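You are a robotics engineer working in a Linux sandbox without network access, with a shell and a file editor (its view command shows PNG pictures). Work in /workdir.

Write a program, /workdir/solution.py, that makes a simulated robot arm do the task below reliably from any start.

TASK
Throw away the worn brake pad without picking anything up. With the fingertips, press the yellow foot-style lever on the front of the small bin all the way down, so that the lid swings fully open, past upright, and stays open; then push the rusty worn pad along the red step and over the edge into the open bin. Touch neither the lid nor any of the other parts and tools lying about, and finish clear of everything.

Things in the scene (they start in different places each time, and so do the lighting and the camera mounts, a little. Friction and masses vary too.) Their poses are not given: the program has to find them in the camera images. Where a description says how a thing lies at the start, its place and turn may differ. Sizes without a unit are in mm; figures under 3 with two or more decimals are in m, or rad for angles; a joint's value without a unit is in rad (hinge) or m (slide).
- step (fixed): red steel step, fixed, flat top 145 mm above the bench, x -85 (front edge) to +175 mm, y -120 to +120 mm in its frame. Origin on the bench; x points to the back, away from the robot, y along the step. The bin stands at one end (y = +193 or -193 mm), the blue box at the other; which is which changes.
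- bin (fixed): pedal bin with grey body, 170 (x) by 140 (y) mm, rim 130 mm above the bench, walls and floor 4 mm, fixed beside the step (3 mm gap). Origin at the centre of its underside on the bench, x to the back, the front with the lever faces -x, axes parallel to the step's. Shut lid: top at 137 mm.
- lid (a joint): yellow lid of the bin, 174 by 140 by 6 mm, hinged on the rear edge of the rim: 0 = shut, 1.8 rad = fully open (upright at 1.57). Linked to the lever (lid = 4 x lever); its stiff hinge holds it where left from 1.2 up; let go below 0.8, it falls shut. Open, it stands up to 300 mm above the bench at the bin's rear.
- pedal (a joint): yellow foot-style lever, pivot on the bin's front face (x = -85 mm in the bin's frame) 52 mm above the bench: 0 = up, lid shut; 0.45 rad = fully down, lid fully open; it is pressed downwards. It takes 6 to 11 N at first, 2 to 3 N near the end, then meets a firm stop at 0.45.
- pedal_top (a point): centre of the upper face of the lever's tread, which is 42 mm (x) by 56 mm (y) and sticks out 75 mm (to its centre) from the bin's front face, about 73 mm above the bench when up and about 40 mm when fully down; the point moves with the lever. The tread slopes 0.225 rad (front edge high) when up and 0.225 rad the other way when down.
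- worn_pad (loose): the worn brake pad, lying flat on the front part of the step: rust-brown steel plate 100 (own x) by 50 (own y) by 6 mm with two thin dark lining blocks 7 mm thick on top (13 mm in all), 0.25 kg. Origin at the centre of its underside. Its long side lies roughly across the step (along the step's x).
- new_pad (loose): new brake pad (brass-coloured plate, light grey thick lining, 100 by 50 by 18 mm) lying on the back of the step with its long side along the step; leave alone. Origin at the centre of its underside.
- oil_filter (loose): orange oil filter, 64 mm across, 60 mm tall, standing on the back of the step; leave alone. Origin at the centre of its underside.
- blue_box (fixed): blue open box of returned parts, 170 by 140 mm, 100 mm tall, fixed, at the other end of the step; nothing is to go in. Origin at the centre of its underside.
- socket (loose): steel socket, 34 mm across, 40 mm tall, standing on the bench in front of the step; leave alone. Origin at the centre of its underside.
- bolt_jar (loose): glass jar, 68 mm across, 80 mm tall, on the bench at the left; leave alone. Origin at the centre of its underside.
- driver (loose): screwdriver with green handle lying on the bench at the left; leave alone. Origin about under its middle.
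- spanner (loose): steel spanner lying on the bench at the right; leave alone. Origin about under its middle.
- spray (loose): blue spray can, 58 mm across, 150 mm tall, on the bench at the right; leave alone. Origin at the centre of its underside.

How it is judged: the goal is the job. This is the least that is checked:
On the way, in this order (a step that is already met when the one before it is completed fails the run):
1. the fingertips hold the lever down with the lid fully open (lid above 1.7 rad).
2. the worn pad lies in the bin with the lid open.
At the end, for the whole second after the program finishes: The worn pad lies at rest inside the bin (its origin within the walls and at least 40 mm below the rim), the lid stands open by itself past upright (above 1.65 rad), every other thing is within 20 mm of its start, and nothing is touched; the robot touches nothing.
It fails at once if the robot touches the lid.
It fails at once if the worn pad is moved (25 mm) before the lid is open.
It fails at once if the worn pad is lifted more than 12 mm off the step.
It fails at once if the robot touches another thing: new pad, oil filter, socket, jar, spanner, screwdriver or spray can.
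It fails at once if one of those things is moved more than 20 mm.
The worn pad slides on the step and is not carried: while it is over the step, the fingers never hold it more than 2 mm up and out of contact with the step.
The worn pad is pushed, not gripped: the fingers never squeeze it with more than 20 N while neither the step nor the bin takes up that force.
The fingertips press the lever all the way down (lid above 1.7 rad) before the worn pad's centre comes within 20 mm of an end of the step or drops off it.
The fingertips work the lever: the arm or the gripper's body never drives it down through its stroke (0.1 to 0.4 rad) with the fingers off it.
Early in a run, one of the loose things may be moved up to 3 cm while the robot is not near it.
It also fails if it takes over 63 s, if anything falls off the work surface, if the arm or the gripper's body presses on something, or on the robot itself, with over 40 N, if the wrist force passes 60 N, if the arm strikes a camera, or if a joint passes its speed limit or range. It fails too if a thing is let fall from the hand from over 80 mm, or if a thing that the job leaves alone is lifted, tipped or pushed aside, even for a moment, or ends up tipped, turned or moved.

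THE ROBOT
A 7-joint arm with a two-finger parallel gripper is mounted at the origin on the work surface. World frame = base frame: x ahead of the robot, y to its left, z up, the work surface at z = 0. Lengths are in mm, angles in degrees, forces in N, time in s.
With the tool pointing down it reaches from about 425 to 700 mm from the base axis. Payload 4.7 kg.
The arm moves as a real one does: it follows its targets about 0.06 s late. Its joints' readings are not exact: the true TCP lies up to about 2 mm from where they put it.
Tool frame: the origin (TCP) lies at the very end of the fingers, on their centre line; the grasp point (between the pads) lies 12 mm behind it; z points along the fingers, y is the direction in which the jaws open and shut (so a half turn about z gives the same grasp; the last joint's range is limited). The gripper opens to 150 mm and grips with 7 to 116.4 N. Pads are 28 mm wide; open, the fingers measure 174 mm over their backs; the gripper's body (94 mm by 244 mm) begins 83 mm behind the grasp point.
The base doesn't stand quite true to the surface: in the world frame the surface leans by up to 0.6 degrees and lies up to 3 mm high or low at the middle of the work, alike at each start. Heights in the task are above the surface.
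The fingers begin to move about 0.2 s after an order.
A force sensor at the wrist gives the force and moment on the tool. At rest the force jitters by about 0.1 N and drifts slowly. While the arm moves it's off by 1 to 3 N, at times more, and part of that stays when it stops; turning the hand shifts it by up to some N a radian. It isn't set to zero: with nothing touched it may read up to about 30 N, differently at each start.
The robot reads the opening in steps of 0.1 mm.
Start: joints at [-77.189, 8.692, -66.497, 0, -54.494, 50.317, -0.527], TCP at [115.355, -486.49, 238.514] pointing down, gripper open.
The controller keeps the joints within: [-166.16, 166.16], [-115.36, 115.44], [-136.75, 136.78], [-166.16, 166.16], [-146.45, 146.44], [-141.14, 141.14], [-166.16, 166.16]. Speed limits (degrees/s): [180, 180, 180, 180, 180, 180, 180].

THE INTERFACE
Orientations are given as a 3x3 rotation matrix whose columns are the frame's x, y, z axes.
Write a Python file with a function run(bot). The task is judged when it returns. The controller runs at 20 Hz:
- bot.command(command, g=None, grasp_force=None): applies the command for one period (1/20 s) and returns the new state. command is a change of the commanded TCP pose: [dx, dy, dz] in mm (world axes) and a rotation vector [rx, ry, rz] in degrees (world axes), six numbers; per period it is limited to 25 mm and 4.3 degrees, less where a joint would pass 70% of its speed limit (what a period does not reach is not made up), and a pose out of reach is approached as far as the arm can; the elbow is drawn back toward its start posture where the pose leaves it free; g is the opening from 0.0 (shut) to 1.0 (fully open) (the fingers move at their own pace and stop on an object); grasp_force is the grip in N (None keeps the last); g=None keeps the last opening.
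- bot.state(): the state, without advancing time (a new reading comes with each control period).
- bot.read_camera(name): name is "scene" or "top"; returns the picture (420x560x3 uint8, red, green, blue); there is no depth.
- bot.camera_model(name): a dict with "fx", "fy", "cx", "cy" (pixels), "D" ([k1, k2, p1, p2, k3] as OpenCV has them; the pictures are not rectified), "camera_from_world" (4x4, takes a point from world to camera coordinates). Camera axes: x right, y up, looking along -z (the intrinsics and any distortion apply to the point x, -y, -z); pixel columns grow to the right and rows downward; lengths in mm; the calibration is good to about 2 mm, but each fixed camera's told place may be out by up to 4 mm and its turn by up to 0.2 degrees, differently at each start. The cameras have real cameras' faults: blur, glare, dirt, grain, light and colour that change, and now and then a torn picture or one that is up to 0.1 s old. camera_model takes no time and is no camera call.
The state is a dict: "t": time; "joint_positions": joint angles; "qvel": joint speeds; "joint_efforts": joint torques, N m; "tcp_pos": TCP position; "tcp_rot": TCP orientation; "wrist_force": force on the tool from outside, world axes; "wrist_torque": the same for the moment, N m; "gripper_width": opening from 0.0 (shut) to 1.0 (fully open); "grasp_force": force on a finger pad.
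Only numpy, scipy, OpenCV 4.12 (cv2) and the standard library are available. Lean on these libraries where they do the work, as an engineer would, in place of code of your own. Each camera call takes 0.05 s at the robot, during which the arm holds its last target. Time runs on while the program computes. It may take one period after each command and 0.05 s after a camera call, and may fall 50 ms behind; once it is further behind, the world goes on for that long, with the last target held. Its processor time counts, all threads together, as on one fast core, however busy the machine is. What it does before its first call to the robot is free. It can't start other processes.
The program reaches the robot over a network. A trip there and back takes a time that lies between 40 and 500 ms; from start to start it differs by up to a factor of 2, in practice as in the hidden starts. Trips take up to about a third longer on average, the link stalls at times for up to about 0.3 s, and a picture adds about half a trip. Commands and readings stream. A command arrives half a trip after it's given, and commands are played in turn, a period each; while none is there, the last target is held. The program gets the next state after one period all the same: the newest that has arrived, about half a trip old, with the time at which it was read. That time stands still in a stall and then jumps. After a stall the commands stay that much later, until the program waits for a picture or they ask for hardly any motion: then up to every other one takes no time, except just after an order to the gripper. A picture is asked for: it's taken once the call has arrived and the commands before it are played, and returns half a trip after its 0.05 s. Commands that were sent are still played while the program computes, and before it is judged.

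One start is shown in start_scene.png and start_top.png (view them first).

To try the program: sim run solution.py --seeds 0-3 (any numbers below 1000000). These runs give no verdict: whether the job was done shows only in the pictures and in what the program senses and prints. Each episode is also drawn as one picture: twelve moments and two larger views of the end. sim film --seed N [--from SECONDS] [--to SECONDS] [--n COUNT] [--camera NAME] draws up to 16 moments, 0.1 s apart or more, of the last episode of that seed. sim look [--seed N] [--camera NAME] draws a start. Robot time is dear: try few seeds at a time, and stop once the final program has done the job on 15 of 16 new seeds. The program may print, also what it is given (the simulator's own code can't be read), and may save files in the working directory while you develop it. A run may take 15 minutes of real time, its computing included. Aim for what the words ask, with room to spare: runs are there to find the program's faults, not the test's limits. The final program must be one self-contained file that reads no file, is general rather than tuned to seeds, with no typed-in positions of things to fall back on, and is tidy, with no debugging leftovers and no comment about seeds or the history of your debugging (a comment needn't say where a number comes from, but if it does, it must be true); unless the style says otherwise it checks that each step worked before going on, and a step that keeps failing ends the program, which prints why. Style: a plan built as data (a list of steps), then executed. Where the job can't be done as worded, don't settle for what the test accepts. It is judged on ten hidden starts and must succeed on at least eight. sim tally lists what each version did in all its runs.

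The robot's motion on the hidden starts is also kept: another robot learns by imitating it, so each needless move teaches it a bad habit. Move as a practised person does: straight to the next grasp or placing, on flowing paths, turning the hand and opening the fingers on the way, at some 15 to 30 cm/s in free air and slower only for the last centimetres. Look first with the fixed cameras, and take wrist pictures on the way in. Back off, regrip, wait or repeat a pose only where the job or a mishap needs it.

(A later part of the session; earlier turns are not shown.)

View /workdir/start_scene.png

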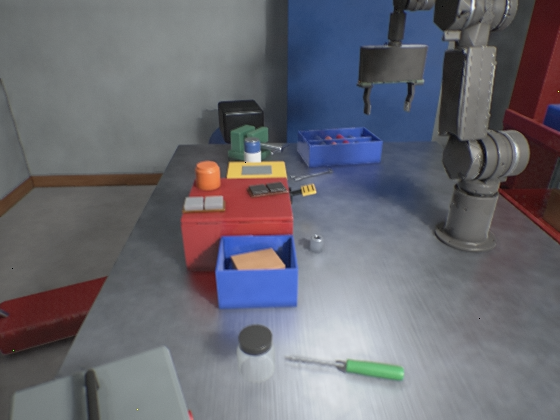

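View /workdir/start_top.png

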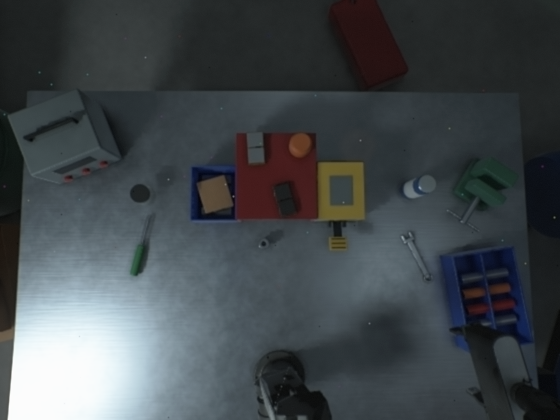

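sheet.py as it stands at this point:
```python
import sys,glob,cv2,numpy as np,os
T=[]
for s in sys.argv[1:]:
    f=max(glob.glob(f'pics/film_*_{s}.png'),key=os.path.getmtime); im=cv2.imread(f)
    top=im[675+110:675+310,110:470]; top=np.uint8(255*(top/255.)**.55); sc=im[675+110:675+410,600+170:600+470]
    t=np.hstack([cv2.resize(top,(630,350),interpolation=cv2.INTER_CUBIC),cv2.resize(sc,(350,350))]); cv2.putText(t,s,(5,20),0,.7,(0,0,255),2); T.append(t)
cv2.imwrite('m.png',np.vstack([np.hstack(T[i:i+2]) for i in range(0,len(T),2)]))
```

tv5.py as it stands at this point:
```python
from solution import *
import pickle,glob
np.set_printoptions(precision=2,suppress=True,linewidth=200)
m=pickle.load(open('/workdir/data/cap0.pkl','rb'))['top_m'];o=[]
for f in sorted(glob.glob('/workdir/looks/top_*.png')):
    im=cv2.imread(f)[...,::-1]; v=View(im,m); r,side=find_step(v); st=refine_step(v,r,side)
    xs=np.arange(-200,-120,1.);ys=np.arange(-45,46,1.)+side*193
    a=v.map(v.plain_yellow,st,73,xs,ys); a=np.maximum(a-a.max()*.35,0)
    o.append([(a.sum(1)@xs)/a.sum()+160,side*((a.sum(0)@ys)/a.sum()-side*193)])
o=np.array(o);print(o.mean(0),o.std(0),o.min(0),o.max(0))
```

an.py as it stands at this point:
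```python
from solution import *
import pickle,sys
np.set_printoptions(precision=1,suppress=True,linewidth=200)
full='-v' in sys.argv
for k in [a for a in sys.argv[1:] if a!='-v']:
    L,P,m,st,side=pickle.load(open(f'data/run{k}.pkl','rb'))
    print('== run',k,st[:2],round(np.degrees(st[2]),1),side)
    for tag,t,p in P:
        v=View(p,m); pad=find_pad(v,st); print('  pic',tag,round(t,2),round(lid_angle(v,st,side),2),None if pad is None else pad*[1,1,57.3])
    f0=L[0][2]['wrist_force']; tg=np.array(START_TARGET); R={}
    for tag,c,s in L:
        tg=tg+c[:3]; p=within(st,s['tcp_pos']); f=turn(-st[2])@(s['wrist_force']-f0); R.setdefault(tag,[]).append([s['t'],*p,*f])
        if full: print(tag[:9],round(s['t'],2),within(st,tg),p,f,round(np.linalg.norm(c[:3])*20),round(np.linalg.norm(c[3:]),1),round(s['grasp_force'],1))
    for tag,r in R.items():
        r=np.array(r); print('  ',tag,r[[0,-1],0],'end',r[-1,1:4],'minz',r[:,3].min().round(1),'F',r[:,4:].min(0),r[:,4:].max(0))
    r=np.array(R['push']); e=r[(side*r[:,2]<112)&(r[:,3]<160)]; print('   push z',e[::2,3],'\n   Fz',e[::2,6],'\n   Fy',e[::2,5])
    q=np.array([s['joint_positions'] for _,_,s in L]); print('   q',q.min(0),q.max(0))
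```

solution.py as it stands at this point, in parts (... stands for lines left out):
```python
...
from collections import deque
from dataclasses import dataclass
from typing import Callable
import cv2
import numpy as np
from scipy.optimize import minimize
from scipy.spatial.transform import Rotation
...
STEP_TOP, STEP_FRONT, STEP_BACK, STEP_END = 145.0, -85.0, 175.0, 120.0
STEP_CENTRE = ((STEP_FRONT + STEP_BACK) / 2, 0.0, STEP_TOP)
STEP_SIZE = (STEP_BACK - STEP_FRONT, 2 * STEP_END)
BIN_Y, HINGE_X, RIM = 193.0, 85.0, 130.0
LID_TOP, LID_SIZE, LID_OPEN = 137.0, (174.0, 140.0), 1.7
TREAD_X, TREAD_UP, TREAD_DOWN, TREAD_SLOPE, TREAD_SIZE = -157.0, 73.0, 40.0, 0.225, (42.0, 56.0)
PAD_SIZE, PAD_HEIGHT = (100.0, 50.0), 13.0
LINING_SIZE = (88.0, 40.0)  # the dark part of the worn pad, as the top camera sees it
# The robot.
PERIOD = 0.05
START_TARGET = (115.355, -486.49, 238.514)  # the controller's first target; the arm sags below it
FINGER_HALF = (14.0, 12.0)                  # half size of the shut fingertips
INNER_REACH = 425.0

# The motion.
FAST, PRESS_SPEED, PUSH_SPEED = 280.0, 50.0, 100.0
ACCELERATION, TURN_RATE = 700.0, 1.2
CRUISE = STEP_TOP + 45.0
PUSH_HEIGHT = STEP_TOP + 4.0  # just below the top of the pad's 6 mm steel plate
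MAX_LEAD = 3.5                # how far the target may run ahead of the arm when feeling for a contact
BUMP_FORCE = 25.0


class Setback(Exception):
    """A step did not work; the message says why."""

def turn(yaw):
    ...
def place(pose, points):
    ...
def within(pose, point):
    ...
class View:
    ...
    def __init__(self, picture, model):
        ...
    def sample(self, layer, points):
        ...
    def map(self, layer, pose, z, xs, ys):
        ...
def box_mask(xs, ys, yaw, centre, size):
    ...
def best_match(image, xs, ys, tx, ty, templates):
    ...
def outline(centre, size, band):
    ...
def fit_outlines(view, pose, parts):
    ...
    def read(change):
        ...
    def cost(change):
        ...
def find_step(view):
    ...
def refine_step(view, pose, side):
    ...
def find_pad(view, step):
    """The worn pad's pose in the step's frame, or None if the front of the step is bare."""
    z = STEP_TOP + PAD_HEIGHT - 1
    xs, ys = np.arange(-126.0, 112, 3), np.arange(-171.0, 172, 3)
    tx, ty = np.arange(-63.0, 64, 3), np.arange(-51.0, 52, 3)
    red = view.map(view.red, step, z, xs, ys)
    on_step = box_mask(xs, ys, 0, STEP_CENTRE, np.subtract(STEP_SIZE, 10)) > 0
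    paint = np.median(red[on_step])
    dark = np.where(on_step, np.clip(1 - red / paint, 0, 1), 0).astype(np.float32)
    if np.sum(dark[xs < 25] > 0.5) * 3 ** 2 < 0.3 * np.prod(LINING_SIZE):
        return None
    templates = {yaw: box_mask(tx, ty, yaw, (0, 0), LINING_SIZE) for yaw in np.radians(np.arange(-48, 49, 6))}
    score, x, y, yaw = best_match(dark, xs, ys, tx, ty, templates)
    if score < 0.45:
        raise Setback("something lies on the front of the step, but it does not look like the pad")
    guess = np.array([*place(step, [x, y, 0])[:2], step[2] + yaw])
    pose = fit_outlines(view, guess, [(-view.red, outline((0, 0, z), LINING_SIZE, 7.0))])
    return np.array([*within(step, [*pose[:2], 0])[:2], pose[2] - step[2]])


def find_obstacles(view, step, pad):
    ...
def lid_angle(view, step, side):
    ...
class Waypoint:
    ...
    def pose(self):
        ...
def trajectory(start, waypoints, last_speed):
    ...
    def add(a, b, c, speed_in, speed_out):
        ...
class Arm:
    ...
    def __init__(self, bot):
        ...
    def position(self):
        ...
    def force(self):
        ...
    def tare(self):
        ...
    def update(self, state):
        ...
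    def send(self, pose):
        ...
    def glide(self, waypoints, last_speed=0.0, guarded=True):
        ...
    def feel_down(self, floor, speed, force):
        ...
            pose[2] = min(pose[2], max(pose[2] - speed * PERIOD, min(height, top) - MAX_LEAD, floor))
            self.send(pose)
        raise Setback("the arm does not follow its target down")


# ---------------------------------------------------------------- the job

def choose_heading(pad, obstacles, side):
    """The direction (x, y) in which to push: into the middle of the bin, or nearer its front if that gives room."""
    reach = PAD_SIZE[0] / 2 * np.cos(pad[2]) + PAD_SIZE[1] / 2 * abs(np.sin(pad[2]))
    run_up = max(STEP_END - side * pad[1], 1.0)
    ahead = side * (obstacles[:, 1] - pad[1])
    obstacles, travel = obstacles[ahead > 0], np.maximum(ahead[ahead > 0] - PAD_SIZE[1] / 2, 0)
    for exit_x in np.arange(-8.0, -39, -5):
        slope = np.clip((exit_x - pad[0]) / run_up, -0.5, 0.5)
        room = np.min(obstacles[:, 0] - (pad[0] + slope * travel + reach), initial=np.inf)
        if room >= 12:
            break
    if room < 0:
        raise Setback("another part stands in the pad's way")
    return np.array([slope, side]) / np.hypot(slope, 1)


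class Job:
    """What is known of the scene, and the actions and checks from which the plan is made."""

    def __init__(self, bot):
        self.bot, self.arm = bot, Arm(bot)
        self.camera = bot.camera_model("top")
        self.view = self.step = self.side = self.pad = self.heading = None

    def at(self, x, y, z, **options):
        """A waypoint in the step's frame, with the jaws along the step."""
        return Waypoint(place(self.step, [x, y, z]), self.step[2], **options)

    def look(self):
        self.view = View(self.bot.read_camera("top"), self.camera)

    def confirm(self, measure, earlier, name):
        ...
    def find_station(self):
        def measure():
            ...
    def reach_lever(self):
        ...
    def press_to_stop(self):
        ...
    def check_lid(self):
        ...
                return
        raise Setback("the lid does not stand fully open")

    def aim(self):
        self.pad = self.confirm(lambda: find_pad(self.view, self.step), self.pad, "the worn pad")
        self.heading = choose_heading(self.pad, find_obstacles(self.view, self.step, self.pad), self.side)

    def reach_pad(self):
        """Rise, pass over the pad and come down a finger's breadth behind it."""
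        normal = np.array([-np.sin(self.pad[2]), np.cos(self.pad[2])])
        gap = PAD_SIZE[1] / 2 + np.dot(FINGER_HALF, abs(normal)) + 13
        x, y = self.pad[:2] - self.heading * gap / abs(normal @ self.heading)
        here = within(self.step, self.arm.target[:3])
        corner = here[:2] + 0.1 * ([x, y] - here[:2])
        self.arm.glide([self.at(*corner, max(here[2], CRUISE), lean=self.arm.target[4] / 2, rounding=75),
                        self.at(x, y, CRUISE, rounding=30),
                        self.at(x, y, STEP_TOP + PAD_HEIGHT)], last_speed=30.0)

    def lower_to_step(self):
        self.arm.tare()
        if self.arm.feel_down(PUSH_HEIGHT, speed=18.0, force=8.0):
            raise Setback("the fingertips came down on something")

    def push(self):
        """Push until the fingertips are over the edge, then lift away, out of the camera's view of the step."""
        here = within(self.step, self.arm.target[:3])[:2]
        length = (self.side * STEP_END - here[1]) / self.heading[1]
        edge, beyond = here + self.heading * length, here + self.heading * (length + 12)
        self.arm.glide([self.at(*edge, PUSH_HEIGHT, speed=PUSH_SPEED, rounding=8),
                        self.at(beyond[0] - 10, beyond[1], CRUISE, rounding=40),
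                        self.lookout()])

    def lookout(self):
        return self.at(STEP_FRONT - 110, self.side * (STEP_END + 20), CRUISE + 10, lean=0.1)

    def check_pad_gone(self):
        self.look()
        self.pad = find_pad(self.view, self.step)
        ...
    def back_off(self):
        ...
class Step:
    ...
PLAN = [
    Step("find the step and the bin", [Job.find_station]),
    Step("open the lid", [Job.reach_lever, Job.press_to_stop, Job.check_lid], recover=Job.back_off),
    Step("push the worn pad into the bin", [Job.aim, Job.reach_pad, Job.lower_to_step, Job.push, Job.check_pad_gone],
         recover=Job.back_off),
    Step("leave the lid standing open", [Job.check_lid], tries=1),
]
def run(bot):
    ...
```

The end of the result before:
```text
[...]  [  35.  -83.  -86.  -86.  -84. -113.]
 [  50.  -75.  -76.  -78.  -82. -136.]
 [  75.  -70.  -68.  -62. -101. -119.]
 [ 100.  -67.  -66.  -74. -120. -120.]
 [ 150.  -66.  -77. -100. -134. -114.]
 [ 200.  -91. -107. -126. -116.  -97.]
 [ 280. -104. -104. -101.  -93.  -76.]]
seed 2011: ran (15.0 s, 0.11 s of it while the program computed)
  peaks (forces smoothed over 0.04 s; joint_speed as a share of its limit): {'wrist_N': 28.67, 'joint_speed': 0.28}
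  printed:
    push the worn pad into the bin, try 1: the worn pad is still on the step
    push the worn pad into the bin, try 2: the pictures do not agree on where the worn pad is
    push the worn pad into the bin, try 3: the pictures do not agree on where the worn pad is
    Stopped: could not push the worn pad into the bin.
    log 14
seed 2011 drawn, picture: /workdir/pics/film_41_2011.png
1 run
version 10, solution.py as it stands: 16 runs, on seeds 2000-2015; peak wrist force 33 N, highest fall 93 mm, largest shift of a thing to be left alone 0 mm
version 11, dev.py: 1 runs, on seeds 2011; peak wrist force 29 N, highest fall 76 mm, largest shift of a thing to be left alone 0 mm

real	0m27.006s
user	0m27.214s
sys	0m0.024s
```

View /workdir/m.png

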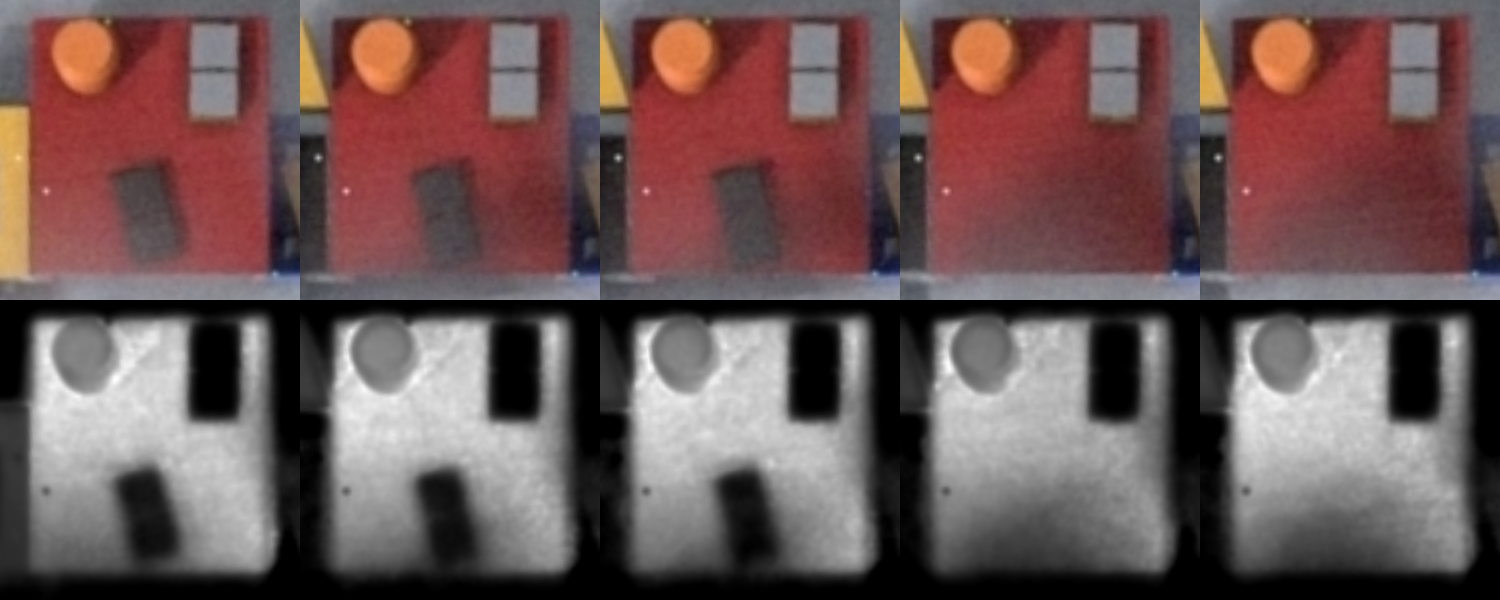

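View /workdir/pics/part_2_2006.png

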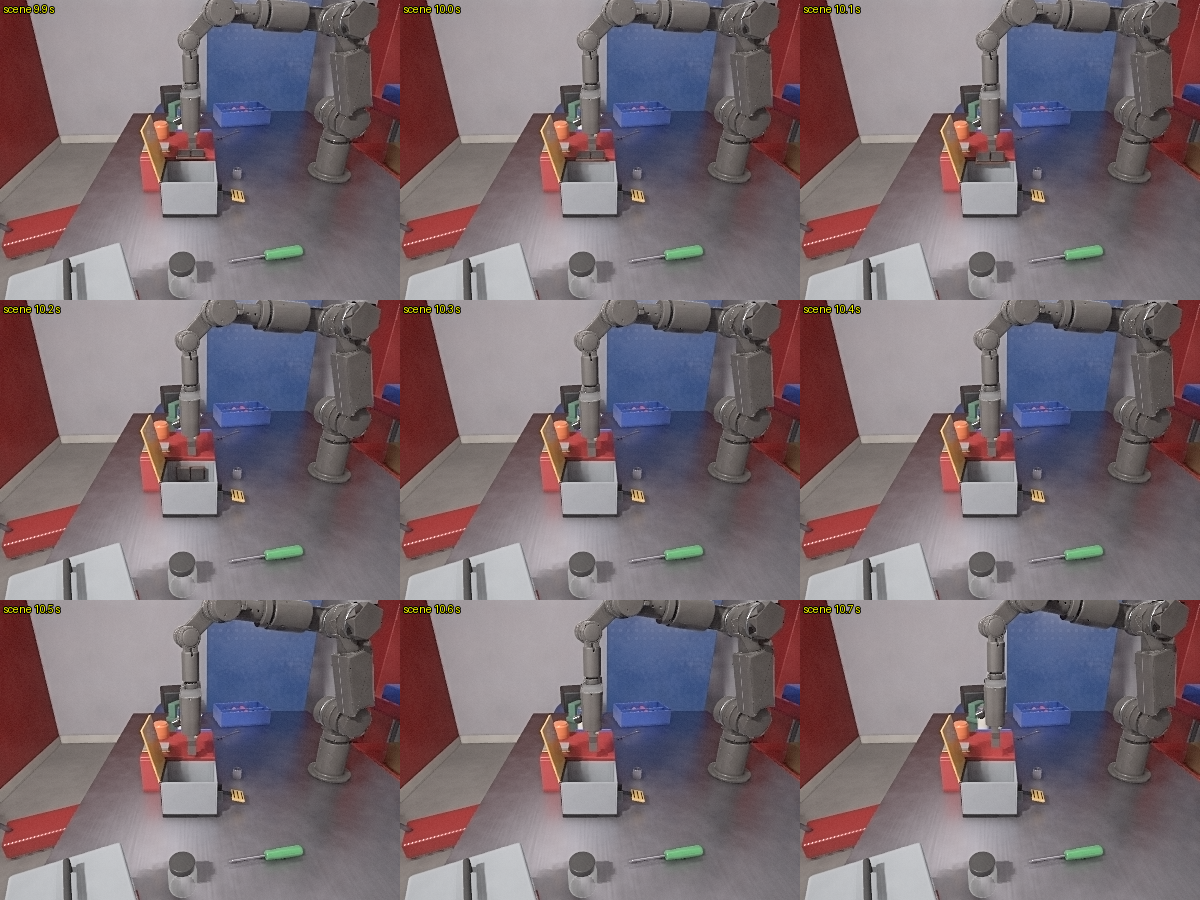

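```bash
cd /workdir; python3 - <<'E'
s=open('solution.py').read()
def rep(a,b):
    global s
    assert s.count(a)==1,a
    s=s.replace(a,b)
i=s.index("    if np.sum(dark[xs < 25]"); j=s.index("    return np.array([*within(step, [*pose")
s=s[:i]+'''    templates = {yaw: box_mask(tx, ty, yaw, (0, 0), LINING_SIZE) for yaw in np.radians(np.arange(-48, 49, 6))}
    _, x, y, yaw = best_match(dark, xs, ys, tx, ty, templates)
    guess = np.array([*place(step, [x, y, 0])[:2], step[2] + yaw])
    edges = outline((0, 0, z), LINING_SIZE, 7.0)
    pose = fit_outlines(view, guess, [(-view.red, edges)])
    inner, outer = view.sample(view.red, place(pose, edges))
    if np.median((outer - inner) / (outer + 0.05)) < 0.2:  # the pad has sharp edges; shadow and glare do not
        return None
'''+s[j:]
rep("FAST, PRESS_SPEED, PUSH_SPEED = 280.0, 50.0, 100.0","FAST, PRESS_SPEED, PUSH_SPEED, TIP_SPEED = 280.0, 50.0, 110.0, 35.0")
rep('''        edge, beyond = here + self.heading * length, here + self.heading * (length + 12)
        self.arm.glide([self.at(*edge, PUSH_HEIGHT, speed=PUSH_SPEED, rounding=8),
''','''        brink, edge, beyond = (here + self.heading * (length + way) for way in (-min(36, length / 2), 0, 12))
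        self.arm.glide([self.at(*brink, PUSH_HEIGHT, speed=PUSH_SPEED),
                        self.at(*edge, PUSH_HEIGHT, speed=TIP_SPEED, rounding=8),
''')
rep('"""Push until the fingertips are over the edge, then lift away, out of the camera\'s view of the step."""','"""Push, slowly where the pad tips over the edge, then lift away, out of the camera\'s view of the step."""')
open('solution.py','w').write(s)
open('tmpmod.py','w').write(s.replace("    if np.median((outer - inner)","    return np.median((outer - inner) / (outer + 0.05))\n    if np.median((outer - inner)"))
E
cat > tv6.py <<'E'
from tmpmod import *
import pickle,glob
np.set_printoptions(precision=2,suppress=True,linewidth=200)
m=pickle.load(open('data/cap0.pkl','rb'))['top_m'];o=[]
for f in glob.glob('looks/top_*.png'):
    v=View(cv2.imread(f)[...,::-1],m); r,side=find_step(v); o.append(find_pad(v,refine_step(v,r,side)))
print(np.sort(o)[:12])
for k in range(15):
    L,P,m,st,side=pickle.load(open(f'data/run{k}.pkl','rb')); print(k,np.array([find_pad(View(p,m),st) for _,_,p in P]))
E
python3 tv6.py; rm tmpmod.py
for s in 5 12 163 2011; do (cat solution.py; echo "TOUCH=False # $s"; cat wrap.txt) > dev.py; sim run dev.py --seeds $s | grep -E "ran|Done|try|Stop"; done; sim tally | tail -5; python3 an.py 15 16 17 18 | grep -A3 -E "^   push \["
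```

```text
[0.33 0.37 0.5  0.52 0.52 0.54 0.57 0.57 0.57 0.58 0.59 0.59]
0 [0.67 0.66 0.69 0.03]
1 [0.68 0.67 0.66 0.66 0.  ]
2 [0.59 0.61 0.54 0.06]
3 [0.64 0.64 0.64 0.16]
4 [0.56 0.55 0.54 0.07]
5 [ 0.66  0.69  0.61 -0.   -0.01]
6 [ 0.65  0.65  0.66 -0.   -0.  ]
7 [ 0.67  0.68  0.66  0.   -0.  ]
8 [0.67 0.66 0.66 0.   0.  ]
9 [0.64 0.65 0.65 0.65 0.65 0.63 0.52 0.54 0.01 0.18]
10 [0.62 0.65 0.62 0.61 0.62 0.01 0.01]
11 [0.62 0.65 0.62 0.01 0.  ]
12 [ 0.64  0.64  0.64  0.16 -0.  ]
13 [ 0.68  0.67  0.68 -0.    0.  ]
14 [0.48 0.46 0.43 0.49 0.03 0.04 0.01 0.02 0.03 0.05 0.02 0.02 0.01 0.02 0.02 0.03]
seed 5: ran (14.22 s, 0.1 s of it while the program computed)
    Done: the lid stands open and the worn pad has gone over the edge.
seed 12: ran (12.67 s, 0.05 s of it while the program computed)
    Done: the lid stands open and the worn pad has gone over the edge.
seed 163: ran (12.27 s, 0.06 s of it while the program computed)
    Done: the lid stands open and the worn pad has gone over the edge.
seed 2011: ran (14.01 s, 0.11 s of it while the program computed)
    Done: the lid stands open and the worn pad has gone over the edge.
version 12, dev.py: 1 runs, on seeds 5; peak wrist force 28 N, highest fall 75 mm, largest shift of a thing to be left alone 0 mm
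version 13, dev.py: 1 runs, on seeds 12; peak wrist force 33 N, highest fall 79 mm, largest shift of a thing to be left alone 0 mm
version 14, dev.py: 1 runs, on seeds 163; peak wrist force 27 N, highest fall 94 mm, largest shift of a thing to be left alone 0 mm
version 15, dev.py: 1 runs, on seeds 2011; peak wrist force 29 N, highest fall 84 mm, largest shift of a thing to be left alone 0 mm
The program as it stands hasn't run.
   push [ 9.2 12.3] end [-167.6  142.2  203.9] minz 145.3 F [-3.4 -5.4 -1.4] [ 1.8 -1.5  4.6]
   push z [150.7 149.  148.8 145.3 146.1 146.3 147.3 148.1 148.5 148.6 148.7 148.8 148.8 148.9 149.1 149.3 149.1 148.9 148.9 148.9 149.  148.9] 
   Fz [ 2.5  1.4  1.8 -0.1  2.   1.4  1.3  1.5  0.8  1.6  1.2  0.5  1.3  1.7  2.3  2.5  1.6  1.5  2.   2.   1.3  1.5] 
   Fy [-2.4 -3.1 -3.3 -1.7 -3.3 -4.5 -5.4 -4.1 -1.5 -3.6 -4.3 -4.2 -3.1 -2.4 -3.4 -3.7 -2.4 -2.2 -2.4 -2.5 -2.5 -2.4]
--
   push [ 7.7 11. ] end [-188.7 -141.8  205.6] minz 144.9 F [-1.4 -1.  -4.2] [4.1 4.5 0.9]
   push z [151.3 149.3 148.1 144.9 146.1 147.1 148.  148.5 148.8 148.9 149.  149.  149.1 149.1 149.3 149.5 149.5 148.7 148.6 148.8 149.  149. ] 
   Fz [-0.7 -1.5  0.1 -2.3 -2.6 -2.6 -2.2 -2.2 -2.1 -2.1 -2.4 -2.3 -2.3 -1.8 -0.1  0.1 -0.1 -1.6 -1.2 -1.1 -0.8 -1.1] 
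   Fy [ 0.1  0.2  0.5  1.4  3.1  1.7  1.4  2.   2.   1.8  1.2  2.5  1.7  0.   1.8  1.6  1.1  1.   0.5 -0.3  0.1  0.3]
--
   push [ 7.  10.5] end [-184.7 -146.3  205.6] minz 145.5 F [-4.  -1.1 -1.5] [1.1 5.1 2.7]
   push z [150.8 149.  148.7 146.9 145.5 145.6 146.7 147.7 148.2 148.6 148.7 148.8 148.9 148.9 148.9 149.  149.3 149.5 149.3 148.9 148.9 149.  148.9 149. ] 
   Fz [ 1.2 -0.   1.1  0.1  1.7  0.1 -0.5 -0.2 -1.2 -1.5 -0.3 -0.7 -1.   0.1 -0.3  0.9  1.   1.9  0.5  0.4  0.5 -0.1  0.5  0.2] 
   Fy [-0.  -0.1  2.9  0.   5.   1.9  1.6  1.3  0.8  1.7  1.3  1.   1.4  0.9  1.3  1.2  1.5  1.7  0.7  0.4  0.4  0.3  0.4 -0.1]
--
   push [ 8.9 12.4] end [-189.5  144.6  205.8] minz 145.3 F [-5.1 -0.8 -3.3] [1.6 3.6 7.6]
   push z [150.2 148.9 148.2 145.3 145.4 146.1 147.1 147.9 148.3 148.6 148.8 148.9 148.9 148.9 148.9 149.  149.3 149.2 148.9 148.9 149.  148.9 149. ] 
   Fz [-1.3 -1.7 -0.4  7.6  1.9 -1.8 -2.2 -1.9 -2.1 -2.3 -1.4 -2.2 -2.  -2.2 -1.5 -0.6 -0.9 -1.5 -1.8 -1.8 -1.7 -1.4 -1.7] 
   Fy [ 1.2  0.8  0.3  3.1 -0.3  0.3 -0.5  0.4 -0.1 -0.4 -0.1  0.5  0.3  0.5  1.2  0.8  0.4  1.4  1.2  0.7  1.1  0.4  1.2]
```

```bash
cd /workdir; cp solution.py square_push.py; python3 - <<'E'
s=open('solution.py').read()
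def rep(a,b):
    global s
    assert s.count(a)==1,a
    s=s.replace(a,b)
def between(a,b,new):
    global s
    i=s.index(a); j=s.index(b,i); s=s[:i]+new+s[j:]
rep("FAST, PRESS_SPEED, PUSH_SPEED, TIP_SPEED = 280.0, 50.0, 110.0, 35.0","FAST, PRESS_SPEED, PUSH_SPEED = 280.0, 50.0, 100.0")
rep("MAX_LEAD = 3.5","PUSH_SKEW = 0.4               # turn of the hand and the pad: going over corner first, it falls less far\nMAX_LEAD = 3.5")
rep("    _, x, y, yaw = best_match(dark","    score, x, y, yaw = best_match(dark")
rep("    if np.median((outer - inner) / (outer + 0.05)) < 0.2:  # the pad has sharp edges; shadow and glare do not\n",
    "    sharpness = np.median((outer - inner) / (outer + 0.05))  # shadow and glare have no sharp edges\n    if score < 0.45 or sharpness < 0.2:\n")
between("def choose_heading","class Job",'''def choose_push(pad, obstacles, side):
    """The hand's skew and its heading (x, y): to the middle of the bin, or nearer its front if that gives room."""
    skew = np.copysign(PUSH_SKEW, pad[2])
    drift = -side * PAD_SIZE[1] / 2 * (np.sin(skew) - np.sin(pad[2]))  # in x, as the pad turns on the fingertip
    reach = np.hypot(*PAD_SIZE) / 2
    run_up = max(STEP_END - side * pad[1], 1.0)
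    ahead = side * (obstacles[:, 1] - pad[1])
    obstacles, travel = obstacles[ahead > 0], np.maximum(ahead[ahead > 0] - PAD_SIZE[1] / 2, 0)
    for exit_x in np.arange(-8.0, -39, -5):
        slope = np.clip((exit_x - drift - pad[0]) / run_up, -0.5, 0.25)
        room = np.min(obstacles[:, 0] - (pad[0] + (slope + drift / run_up) * travel + reach), initial=np.inf)
        if room >= 12:
            break
    if room < 0:
        raise Setback("another part stands in the pad's way")
    return skew, np.array([slope, side]) / np.hypot(slope, 1)


''')
rep("self.pad = self.heading = None","self.pad = self.skew = self.heading = None")
rep('''    def at(self, x, y, z, **options):
        """A waypoint in the step's frame, with the jaws along the step."""
        return Waypoint(place(self.step, [x, y, z]), self.step[2], **options)''','''    def at(self, x, y, z, yaw=0.0, **options):
        """A waypoint in the step's frame; at yaw 0 the jaws lie along the step."""
        return Waypoint(place(self.step, [x, y, z]), self.step[2] + yaw, **options)''')
rep("self.heading = choose_heading(","self.skew, self.heading = choose_push(")
between("    def reach_pad","    def lower_to_step",'''    def reach_pad(self):
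        """Rise, pass over the pad and come down just behind it, the finger's back in line with its centre."""
        normal, facing = (self.side * turn(yaw)[:2, 1] for yaw in (self.pad[2], self.skew))
        gap = PAD_SIZE[1] / 2 + FINGER_HALF[0] * abs(np.sin(self.skew - self.pad[2])) + 13
        x, y = self.pad[:2] - self.heading * gap / (normal @ self.heading) - FINGER_HALF[1] * facing
        here = within(self.step, self.arm.target[:3])
        corner = here[:2] + 0.1 * ([x, y] - here[:2])
        self.arm.glide([self.at(*corner, max(here[2], CRUISE), lean=self.arm.target[4] / 2, rounding=75),
                        self.at(x, y, CRUISE, self.skew, rounding=30),
                        self.at(x, y, STEP_TOP + PAD_HEIGHT, self.skew)], last_speed=30.0)

''')
between("    def push","    def lookout",'''    def push(self):
        """Push until the fingertips are over the edge, then lift away, out of the camera's view of the step."""
        here = within(self.step, self.arm.target[:3])[:2]
        length = (self.side * STEP_END - here[1]) / self.heading[1]
        edge, beyond = here + self.heading * length, here + self.heading * (length + 12)
        self.arm.glide([self.at(*edge, PUSH_HEIGHT, self.skew, speed=PUSH_SPEED, rounding=8),
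                        self.at(beyond[0] - 10, beyond[1], CRUISE, self.skew, rounding=40),
                        self.lookout()])

''')
open('solution.py','w').write(s)
E
for s in 5 12 163 2011; do (cat solution.py; echo "TOUCH=False # $s"; cat wrap.txt) > dev.py; sim run dev.py --seeds $s | grep -E "ran|Done|try|Stop|Err"; done; sim tally | tail -5; python3 an.py 19 20 21 22 | grep -A3 -E "^   push \[|==";  python3 sheet.py 5 12 163 2011
```

View /workdir/m.png

```text
seed 5: ran (13.7 s, 0.1 s of it while the program computed)
    Done: the lid stands open and the worn pad has gone over the edge.
seed 12: ran (12.17 s, 0.1 s of it while the program computed)
    Done: the lid stands open and the worn pad has gone over the edge.
seed 163: ran (11.92 s, 0.11 s of it while the program computed)
    Done: the lid stands open and the worn pad has gone over the edge.
seed 2011: ran (13.25 s, 0.1 s of it while the program computed)
    Done: the lid stands open and the worn pad has gone over the edge.
version 16, dev.py: 1 runs, on seeds 5; peak wrist force 28 N, highest fall 62 mm, largest shift of a thing to be left alone 0 mm
version 17, dev.py: 1 runs, on seeds 12; peak wrist force 33 N, highest fall 64 mm, largest shift of a thing to be left alone 0 mm
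version 18, dev.py: 1 runs, on seeds 163; peak wrist force 26 N, highest fall 53 mm, largest shift of a thing to be left alone 0 mm
version 19, dev.py: 1 runs, on seeds 2011; peak wrist force 29 N, highest fall 51 mm, largest shift of a thing to be left alone 0 mm
The program as it stands hasn't run.
== run 19 [492.3 141. ] -3.7 1
  pic find_station 0.12 0.0 [-10.9  22.3  -3.4]
  pic find_station 0.5 0.0 [-11.1  22.   -3.7]
  pic check_lid 6.46 1.8 [-11.2  22.2  -3.3]
--
   push [ 9.2 11.9] end [-174.4  142.6  204.2] minz 145.6 F [-2.9 -4.6 -1. ] [ 2.5 -0.   4.7]
   push z [150.6 148.9 148.8 146.3 146.5 145.9 146.8 147.9 148.4 148.6 148.7 148.8 148.9 148.9 148.9 149.  149.2 149.1] 
   Fz [2.5 1.4 1.7 0.3 2.1 1.4 1.2 1.9 0.9 1.6 1.3 0.6 1.3 1.2 1.1 1.4 2.4 1.3] 
   Fy [-1.5 -2.2 -2.5 -0.9 -2.6 -4.2 -4.6 -0.1 -1.8 -3.1 -2.3 -3.5 -2.3 -2.  -2.6 -2.8 -2.4 -1.3]
--
== run 20 [596.2 153.2] -5.7 -1
  pic find_station 0.11 0.0 [-24.6  -6.9   0.3]
  pic find_station 0.32 0.0 [-24.7  -6.9   0.4]
  pic check_lid 4.95 1.79 [-24.7  -7.    0.2]
--
   push [ 7.7 10.5] end [-186.9 -139.2  205. ] minz 144.9 F [-1.7 -5.3 -0.9] [5.  4.8 3.1]
   push z [151.1 149.5 147.7 144.9 146.5 147.2 148.  148.6 148.9 149.1 149.1 149.2 149.2 149.2 149.2 149.2 149.2 149.4] 
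   Fz [ 1.8  1.1  2.7  0.5  0.9 -0.1  0.4  0.4  0.5  0.6  0.5  0.6  0.7  1.1  2.1  0.6  2.1  2.5] 
   Fy [-0.6 -0.4 -0.3  4.6  4.8  1.1  0.4  0.2  0.9  0.7  0.2  2.   1.2  0.2  1.8  1.   1.4  1.1]
--
== run 21 [618.   23.3] 5.0 -1
  pic find_station 0.13 0.0 [-23.5   3.3 -10.3]
  pic find_station 0.36 0.0 [-23.8   3.6 -11.1]
  pic check_lid 4.36 1.8 [-23.9   3.7 -10.2]
--
   push [ 7.1 10.2] end [-183.9 -142.6  205.6] minz 145.2 F [-3.9 -3.  -3. ] [0.6 5.2 8.8]
   push z [150.6 148.9 148.4 146.3 145.5 145.9 147.2 147.8 148.3 148.7 148.8 148.8 148.9 148.9 148.9 149.  149.  149.1 149.3 149.1] 
   Fz [ 0.9  0.1  1.9  0.8  0.4 -0.6  0.2  0.  -0.   0.2 -0.2 -0.3  0.4  0.8  1.   0.8  0.9  2.   2.2  0.7] 
   Fy [0.8 0.7 0.8 2.5 1.7 4.5 0.8 1.7 1.6 2.4 1.8 2.  1.8 2.2 2.7 2.  2.3 4.4 2.1 0.1]
--
== run 22 [571.7  30.4] -4.6 1
  pic find_station 0.1 0.0 [-23.5   1.9  13.5]
  pic find_station 0.28 0.0 [-22.4   1.6  17.7]
  pic check_lid 5.81 1.82 [-23.5   3.9  13.8]
--
   push [ 8.6 11.6] end [-181.5  142.9  205.3] minz 145.5 F [-5.7 -1.6 -3.5] [-0.5  4.5  1.4]
   push z [150.7 149.7 148.4 147.3 145.9 145.5 146.5 147.5 148.2 148.5 148.7 148.8 148.9 148.9 148.9 148.9 148.9 149.1 149.2] 
   Fz [-0.9 -1.7 -1.7 -0.6 -0.3 -1.9 -1.3 -1.6 -2.3 -1.6 -1.7 -1.9 -2.4 -1.8 -2.1 -2.5 -1.3 -1.3 -1.2] 
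   Fy [ 1.2  0.9  1.3  0.2 -1.1 -0.3  2.4  0.3 -0.2  0.9  0.7  0.1 -0.3 -0.3 -0.4  0.1  0.2 -0.   1.1]
```

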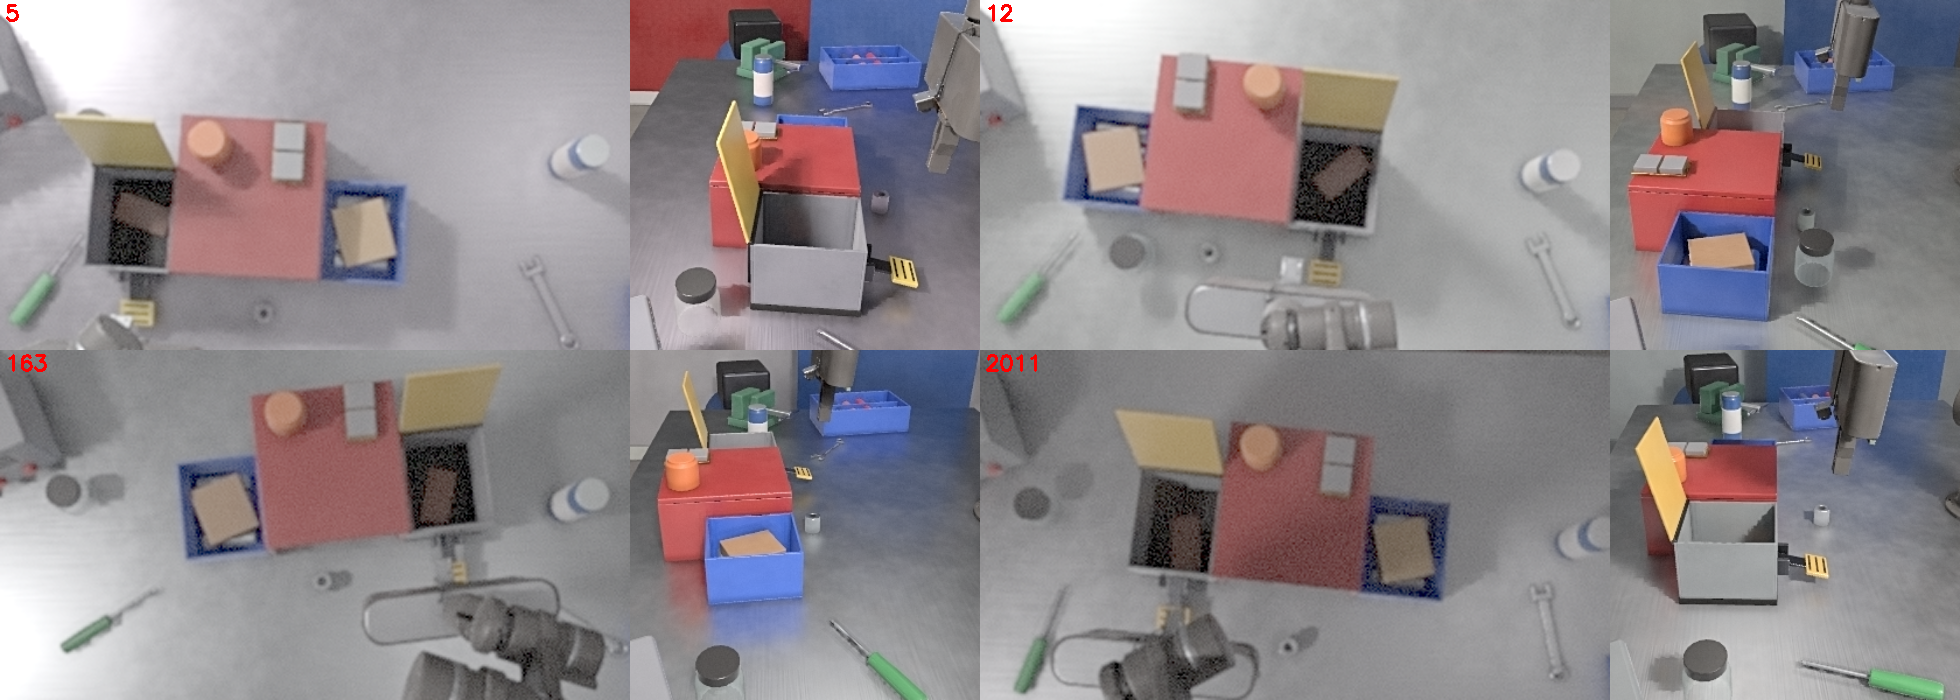

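```bash
cd /workdir; python3 an.py 21 -v | awk '($1=="push" && $2>8.6 && $2<10.3)' | cut -c1-110; sim film --seed 5 --from 10.5 --to 11.1 --n 4;  sim film --seed 12 --from 9.0 --to 9.6 --n 4
```

```text
push 8.67 [ -1.2 -91.  149. ] [ -3.6 -77.4 149. ] [-2.6  2.6  0.3] 99 0.0 0.7
push 8.72 [ -0.4 -95.9 149. ] [ -2.8 -81.9 149. ] [-1.8  2.3  0.9] 99 0.0 0.7
push 8.75 [   0.4 -100.8  149. ] [ -2.6 -84.5 149.1] [-2.8  2.4  0.9] 99 0.0 0.7
push 8.81 [   1.2 -105.6  149. ] [ -1.5 -89.  149.1] [-1.9  4.4  2. ] 99 0.0 0.9
push 8.87 [   2.1 -110.5  149. ] [ -0.5 -94.7 149.2] [-3.1  2.1  1.8] 99 0.0 0.8
push 8.91 [   2.8 -115.2  149.3] [  0.7 -99.1 149.3] [-2.   2.1  2.2] 95 0.0 0.8
push 8.97 [   3.  -118.7  151. ] [   1.8 -105.5  149.4] [-1.5  0.3  0.6] 77 0.0 0.0
push 9.01 [   2.7 -121.1  154. ] [   2.1 -110.1  149.1] [-2.2  0.1  0.7] 78 0.0 0.0
push 9.05 [   1.8 -122.8  158.8] [   2.3 -114.4  148.9] [-2.1  0.6  0.3] 103 0.0 0.0
push 9.12 [   0.5 -124.7  165.3] [   2.5 -121.2  149.8] [-1.5 -0.1 -0.1] 137 0.0 0.0
push 9.15 [  -0.9 -126.5  171.7] [   2.5 -124.6  151.3] [-1.6  0.8 -1. ] 136 0.0 0.0
push 9.21 [  -3.4 -128.1  176.9] [   2.2 -130.3  156.1] [-2.3  0.5  1. ] 121 0.2 0.0
push 9.26 [  -7.4 -129.5  181.5] [   1.5 -134.1  161.4] [-3.2 -1.7  1.2] 125 0.4 0.0
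push 9.3 [ -13.4 -130.8  185.4] [   1.3 -134.2  165.8] [-2.5 -1.6  1.1] 145 0.6 0.0
push 9.36 [ -21.6 -131.9  188.6] [  -0.1 -133.1  171.7] [-0.5 -2.9  0.5] 177 0.9 0.0
push 9.41 [ -31.8 -132.8  190.9] [  -3.8 -131.9  177.3] [-3.4 -1.2 -3. ] 211 1.2 0.0
push 9.46 [ -44.  -133.5  192.1] [  -7.5 -131.5  184.7] [-0.7 -3.   1.7] 245 1.5 0.0
push 9.51 [ -57.7 -134.1  192.8] [ -13.6 -130.8  190.8] [-0.9 -0.4  3.9] 274 1.7 0.0
push 9.56 [ -71.5 -134.7  193.5] [ -22.3 -130.   193.9] [0.6 1.6 2. ] 277 1.7 0.0
push 9.61 [ -85.3 -135.3  194.2] [ -33.6 -129.   195.5] [-0.1  2.3  0.7] 277 1.7 0.0
push 9.66 [ -99.1 -135.9  195. ] [ -47.1 -130.1  196.7] [-2.2  1.3  0.8] 277 1.7 0.0
push 9.7 [-112.9 -136.5  195.7] [ -59.2 -131.7  197.7] [-1.9  1.3  1.5] 277 1.7 0.0
push 9.77 [-126.7 -137.1  196.4] [ -79.6 -133.7  199.1] [-2.2  0.6  0.5] 277 1.7 0.0
push 9.81 [-140.5 -137.7  197.1] [ -92.9 -134.2  199.9] [-3.8  1.8  0. ] 276 1.7 0.0
push 9.86 [-153.2 -138.2  197.8] [-107.1 -135.   200.6] [-2.6  0.2 -0. ] 256 1.6 0.0
push 9.91 [-164.3 -138.7  198.4] [-120.6 -135.8  201.5] [-2.4  0.6 -0.2] 222 1.4 0.0
push 9.97 [-173.7 -139.1  198.9] [-136.7 -136.6  202.6] [-2.   1.9 -1.2] 188 1.2 0.0
push 10.01 [-181.4 -139.4  199.3] [-147.8 -137.2  203.4] [-3.5  1.3 -1.4] 154 1.0 0.0
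push 10.06 [-187.3 -139.7  199.6] [-159.8 -138.2  204.2] [-3.9 -0.   1.4] 120 0.7 0.0
push 10.11 [-191.6 -139.9  199.8] [-170.1 -139.5  204.8] [-3.1  0.5  2. ] 85 0.5 0.0
push 10.16 [-194.1 -140.   200. ] [-178.8 -141.2  205.3] [-3.5 -0.1 -0.1] 50 0.3 0.0
push 10.19 [-195. -140.  200.] [-183.9 -142.6  205.6] [-3.9  0.7  1.1] 18 0.1 0.0
picture: /workdir/pics/part_4_5.png
picture: /workdir/pics/part_5_12.png
```

View /workdir/pics/part_4_5.png

View /workdir/pics/part_5_12.png

```bash
cd /workdir; python3 an.py 21 -v | awk '($1=="push" && $2<7.8)' | cut -c1-110
```

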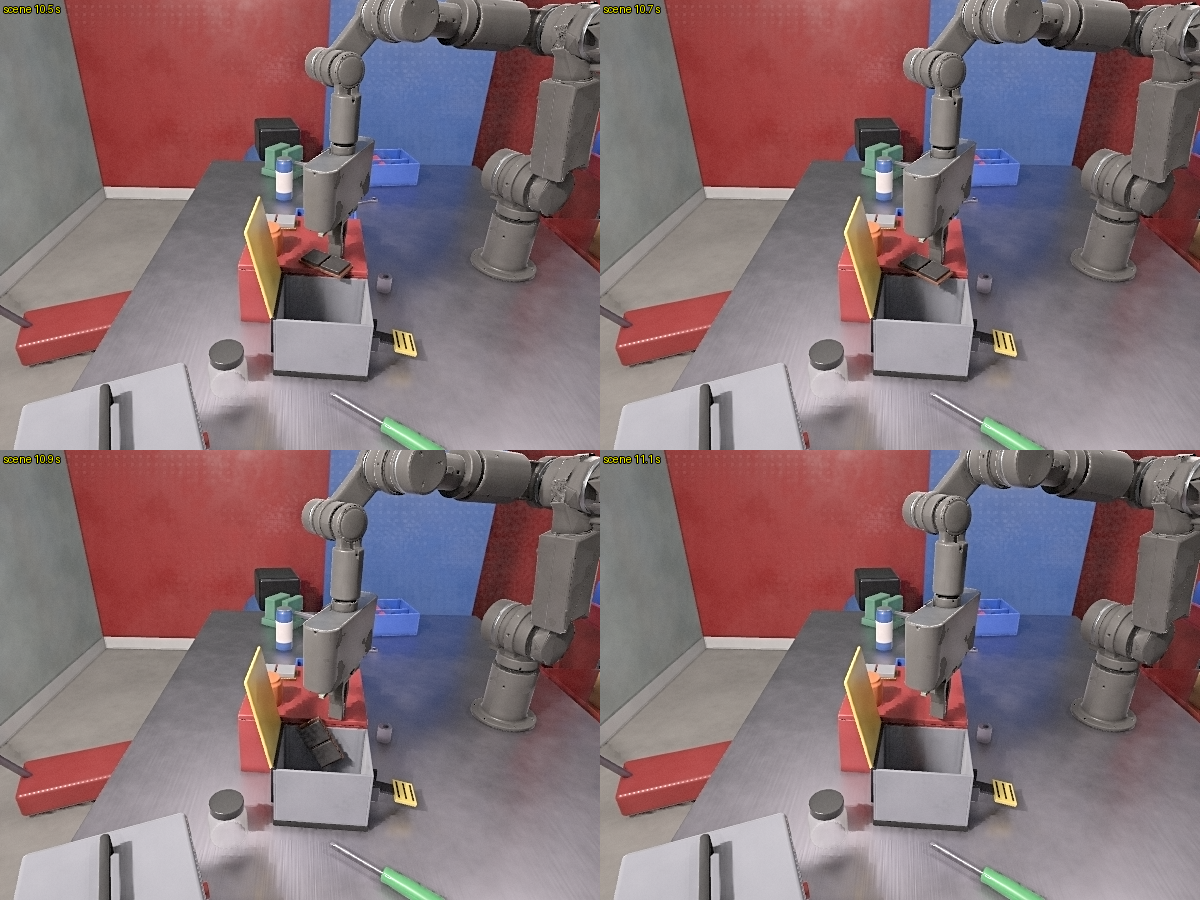

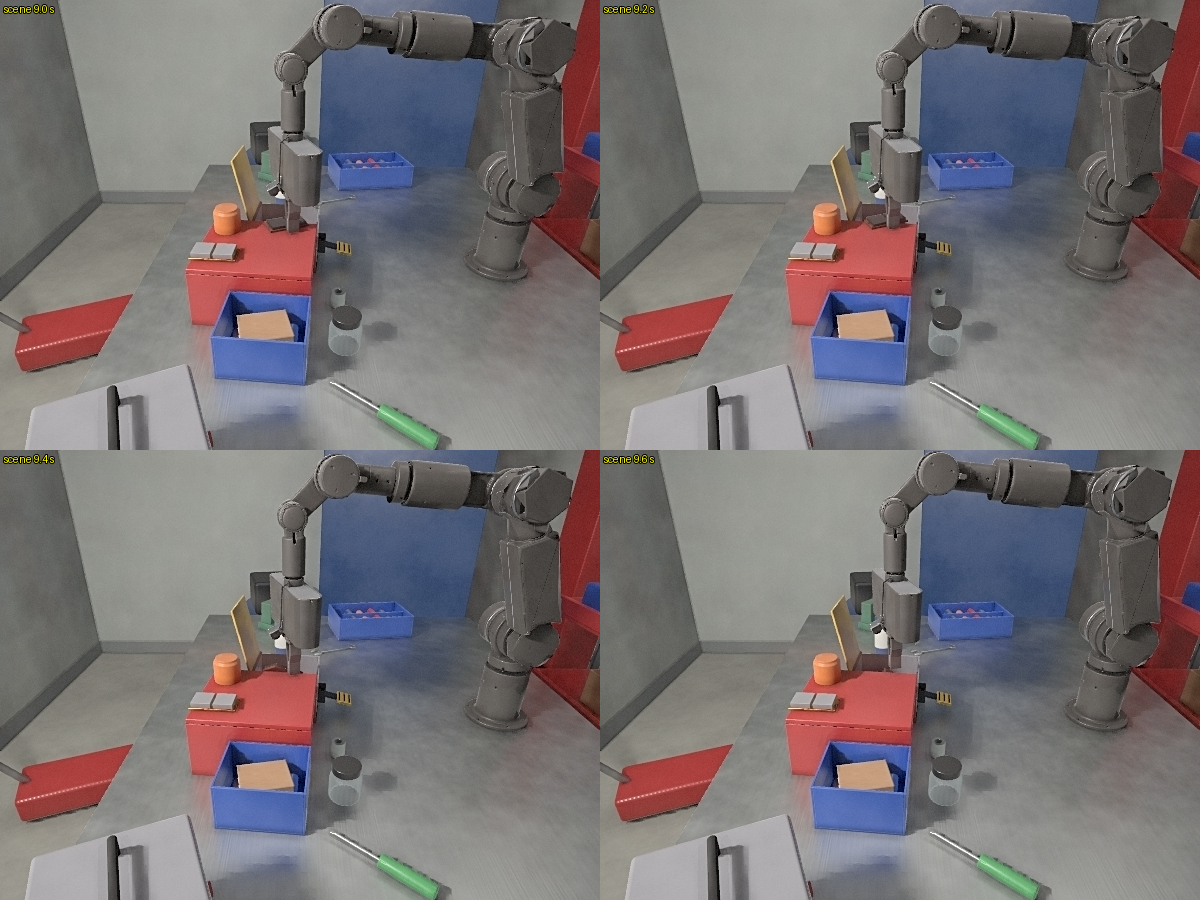

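```text
push 7.11 [-26.3  56.9 149. ] [-26.2  57.3 150.6] [-2.1  0.8  0.9] 18 0.0 0.0
push 7.16 [-25.9  54.4 149. ] [-26.3  57.6 149.5] [-1.8  0.6  0.5] 50 0.0 0.0
push 7.21 [-25.2  50.2 149. ] [-26.6  57.6 148.9] [-2.2  0.7  0.1] 85 0.0 0.0
push 7.26 [-24.3  45.4 149. ] [-26.4  57.5 148.8] [-2.   0.8  0.7] 99 0.0 0.0
push 7.32 [-23.5  40.5 149. ] [-26.5  57.1 148.4] [-2.1  0.8  1.9] 99 0.0 0.0
push 7.37 [-22.7  35.6 149. ] [-26.5  56.2 147.3] [-2.7  5.2  0.8] 99 0.0 0.0
push 7.41 [-21.9  30.7 149. ] [-26.2  52.  146.3] [-2.5  2.5  0.8] 99 0.0 0.0
push 7.46 [-21.   25.9 149. ] [-25.9  45.1 145.2] [-2.9 -0.2  8.8] 99 0.0 7.3
push 7.5 [-20.2  21.  149. ] [-25.3  40.2 145.5] [-2.2  1.7  0.4] 99 0.0 0.4
push 7.56 [-19.4  16.1 149. ] [-24.1  34.  145.6] [-1.7  4.4 -0.4] 99 0.0 0.9
push 7.61 [-18.6  11.3 149. ] [-23.1  28.8 145.9] [-1.6  4.5 -0.6] 99 0.0 0.7
push 7.66 [-17.7   6.4 149. ] [-21.8  23.3 146.5] [-1.7  3.  -0.5] 99 0.0 0.5
push 7.72 [-16.9   1.5 149. ] [-20.3  16.7 147.2] [-1.8  0.8  0.2] 99 0.0 0.4
push 7.76 [-16.1  -3.4 149. ] [-19.3  12.4 147.6] [-1.9  1.9 -0.1] 99 0.0 0.5
push 7.79 [-15.3  -8.2 149. ] [-18.6   8.9 147.8] [-2.   1.7  0. ] 99 0.0 0.5
```

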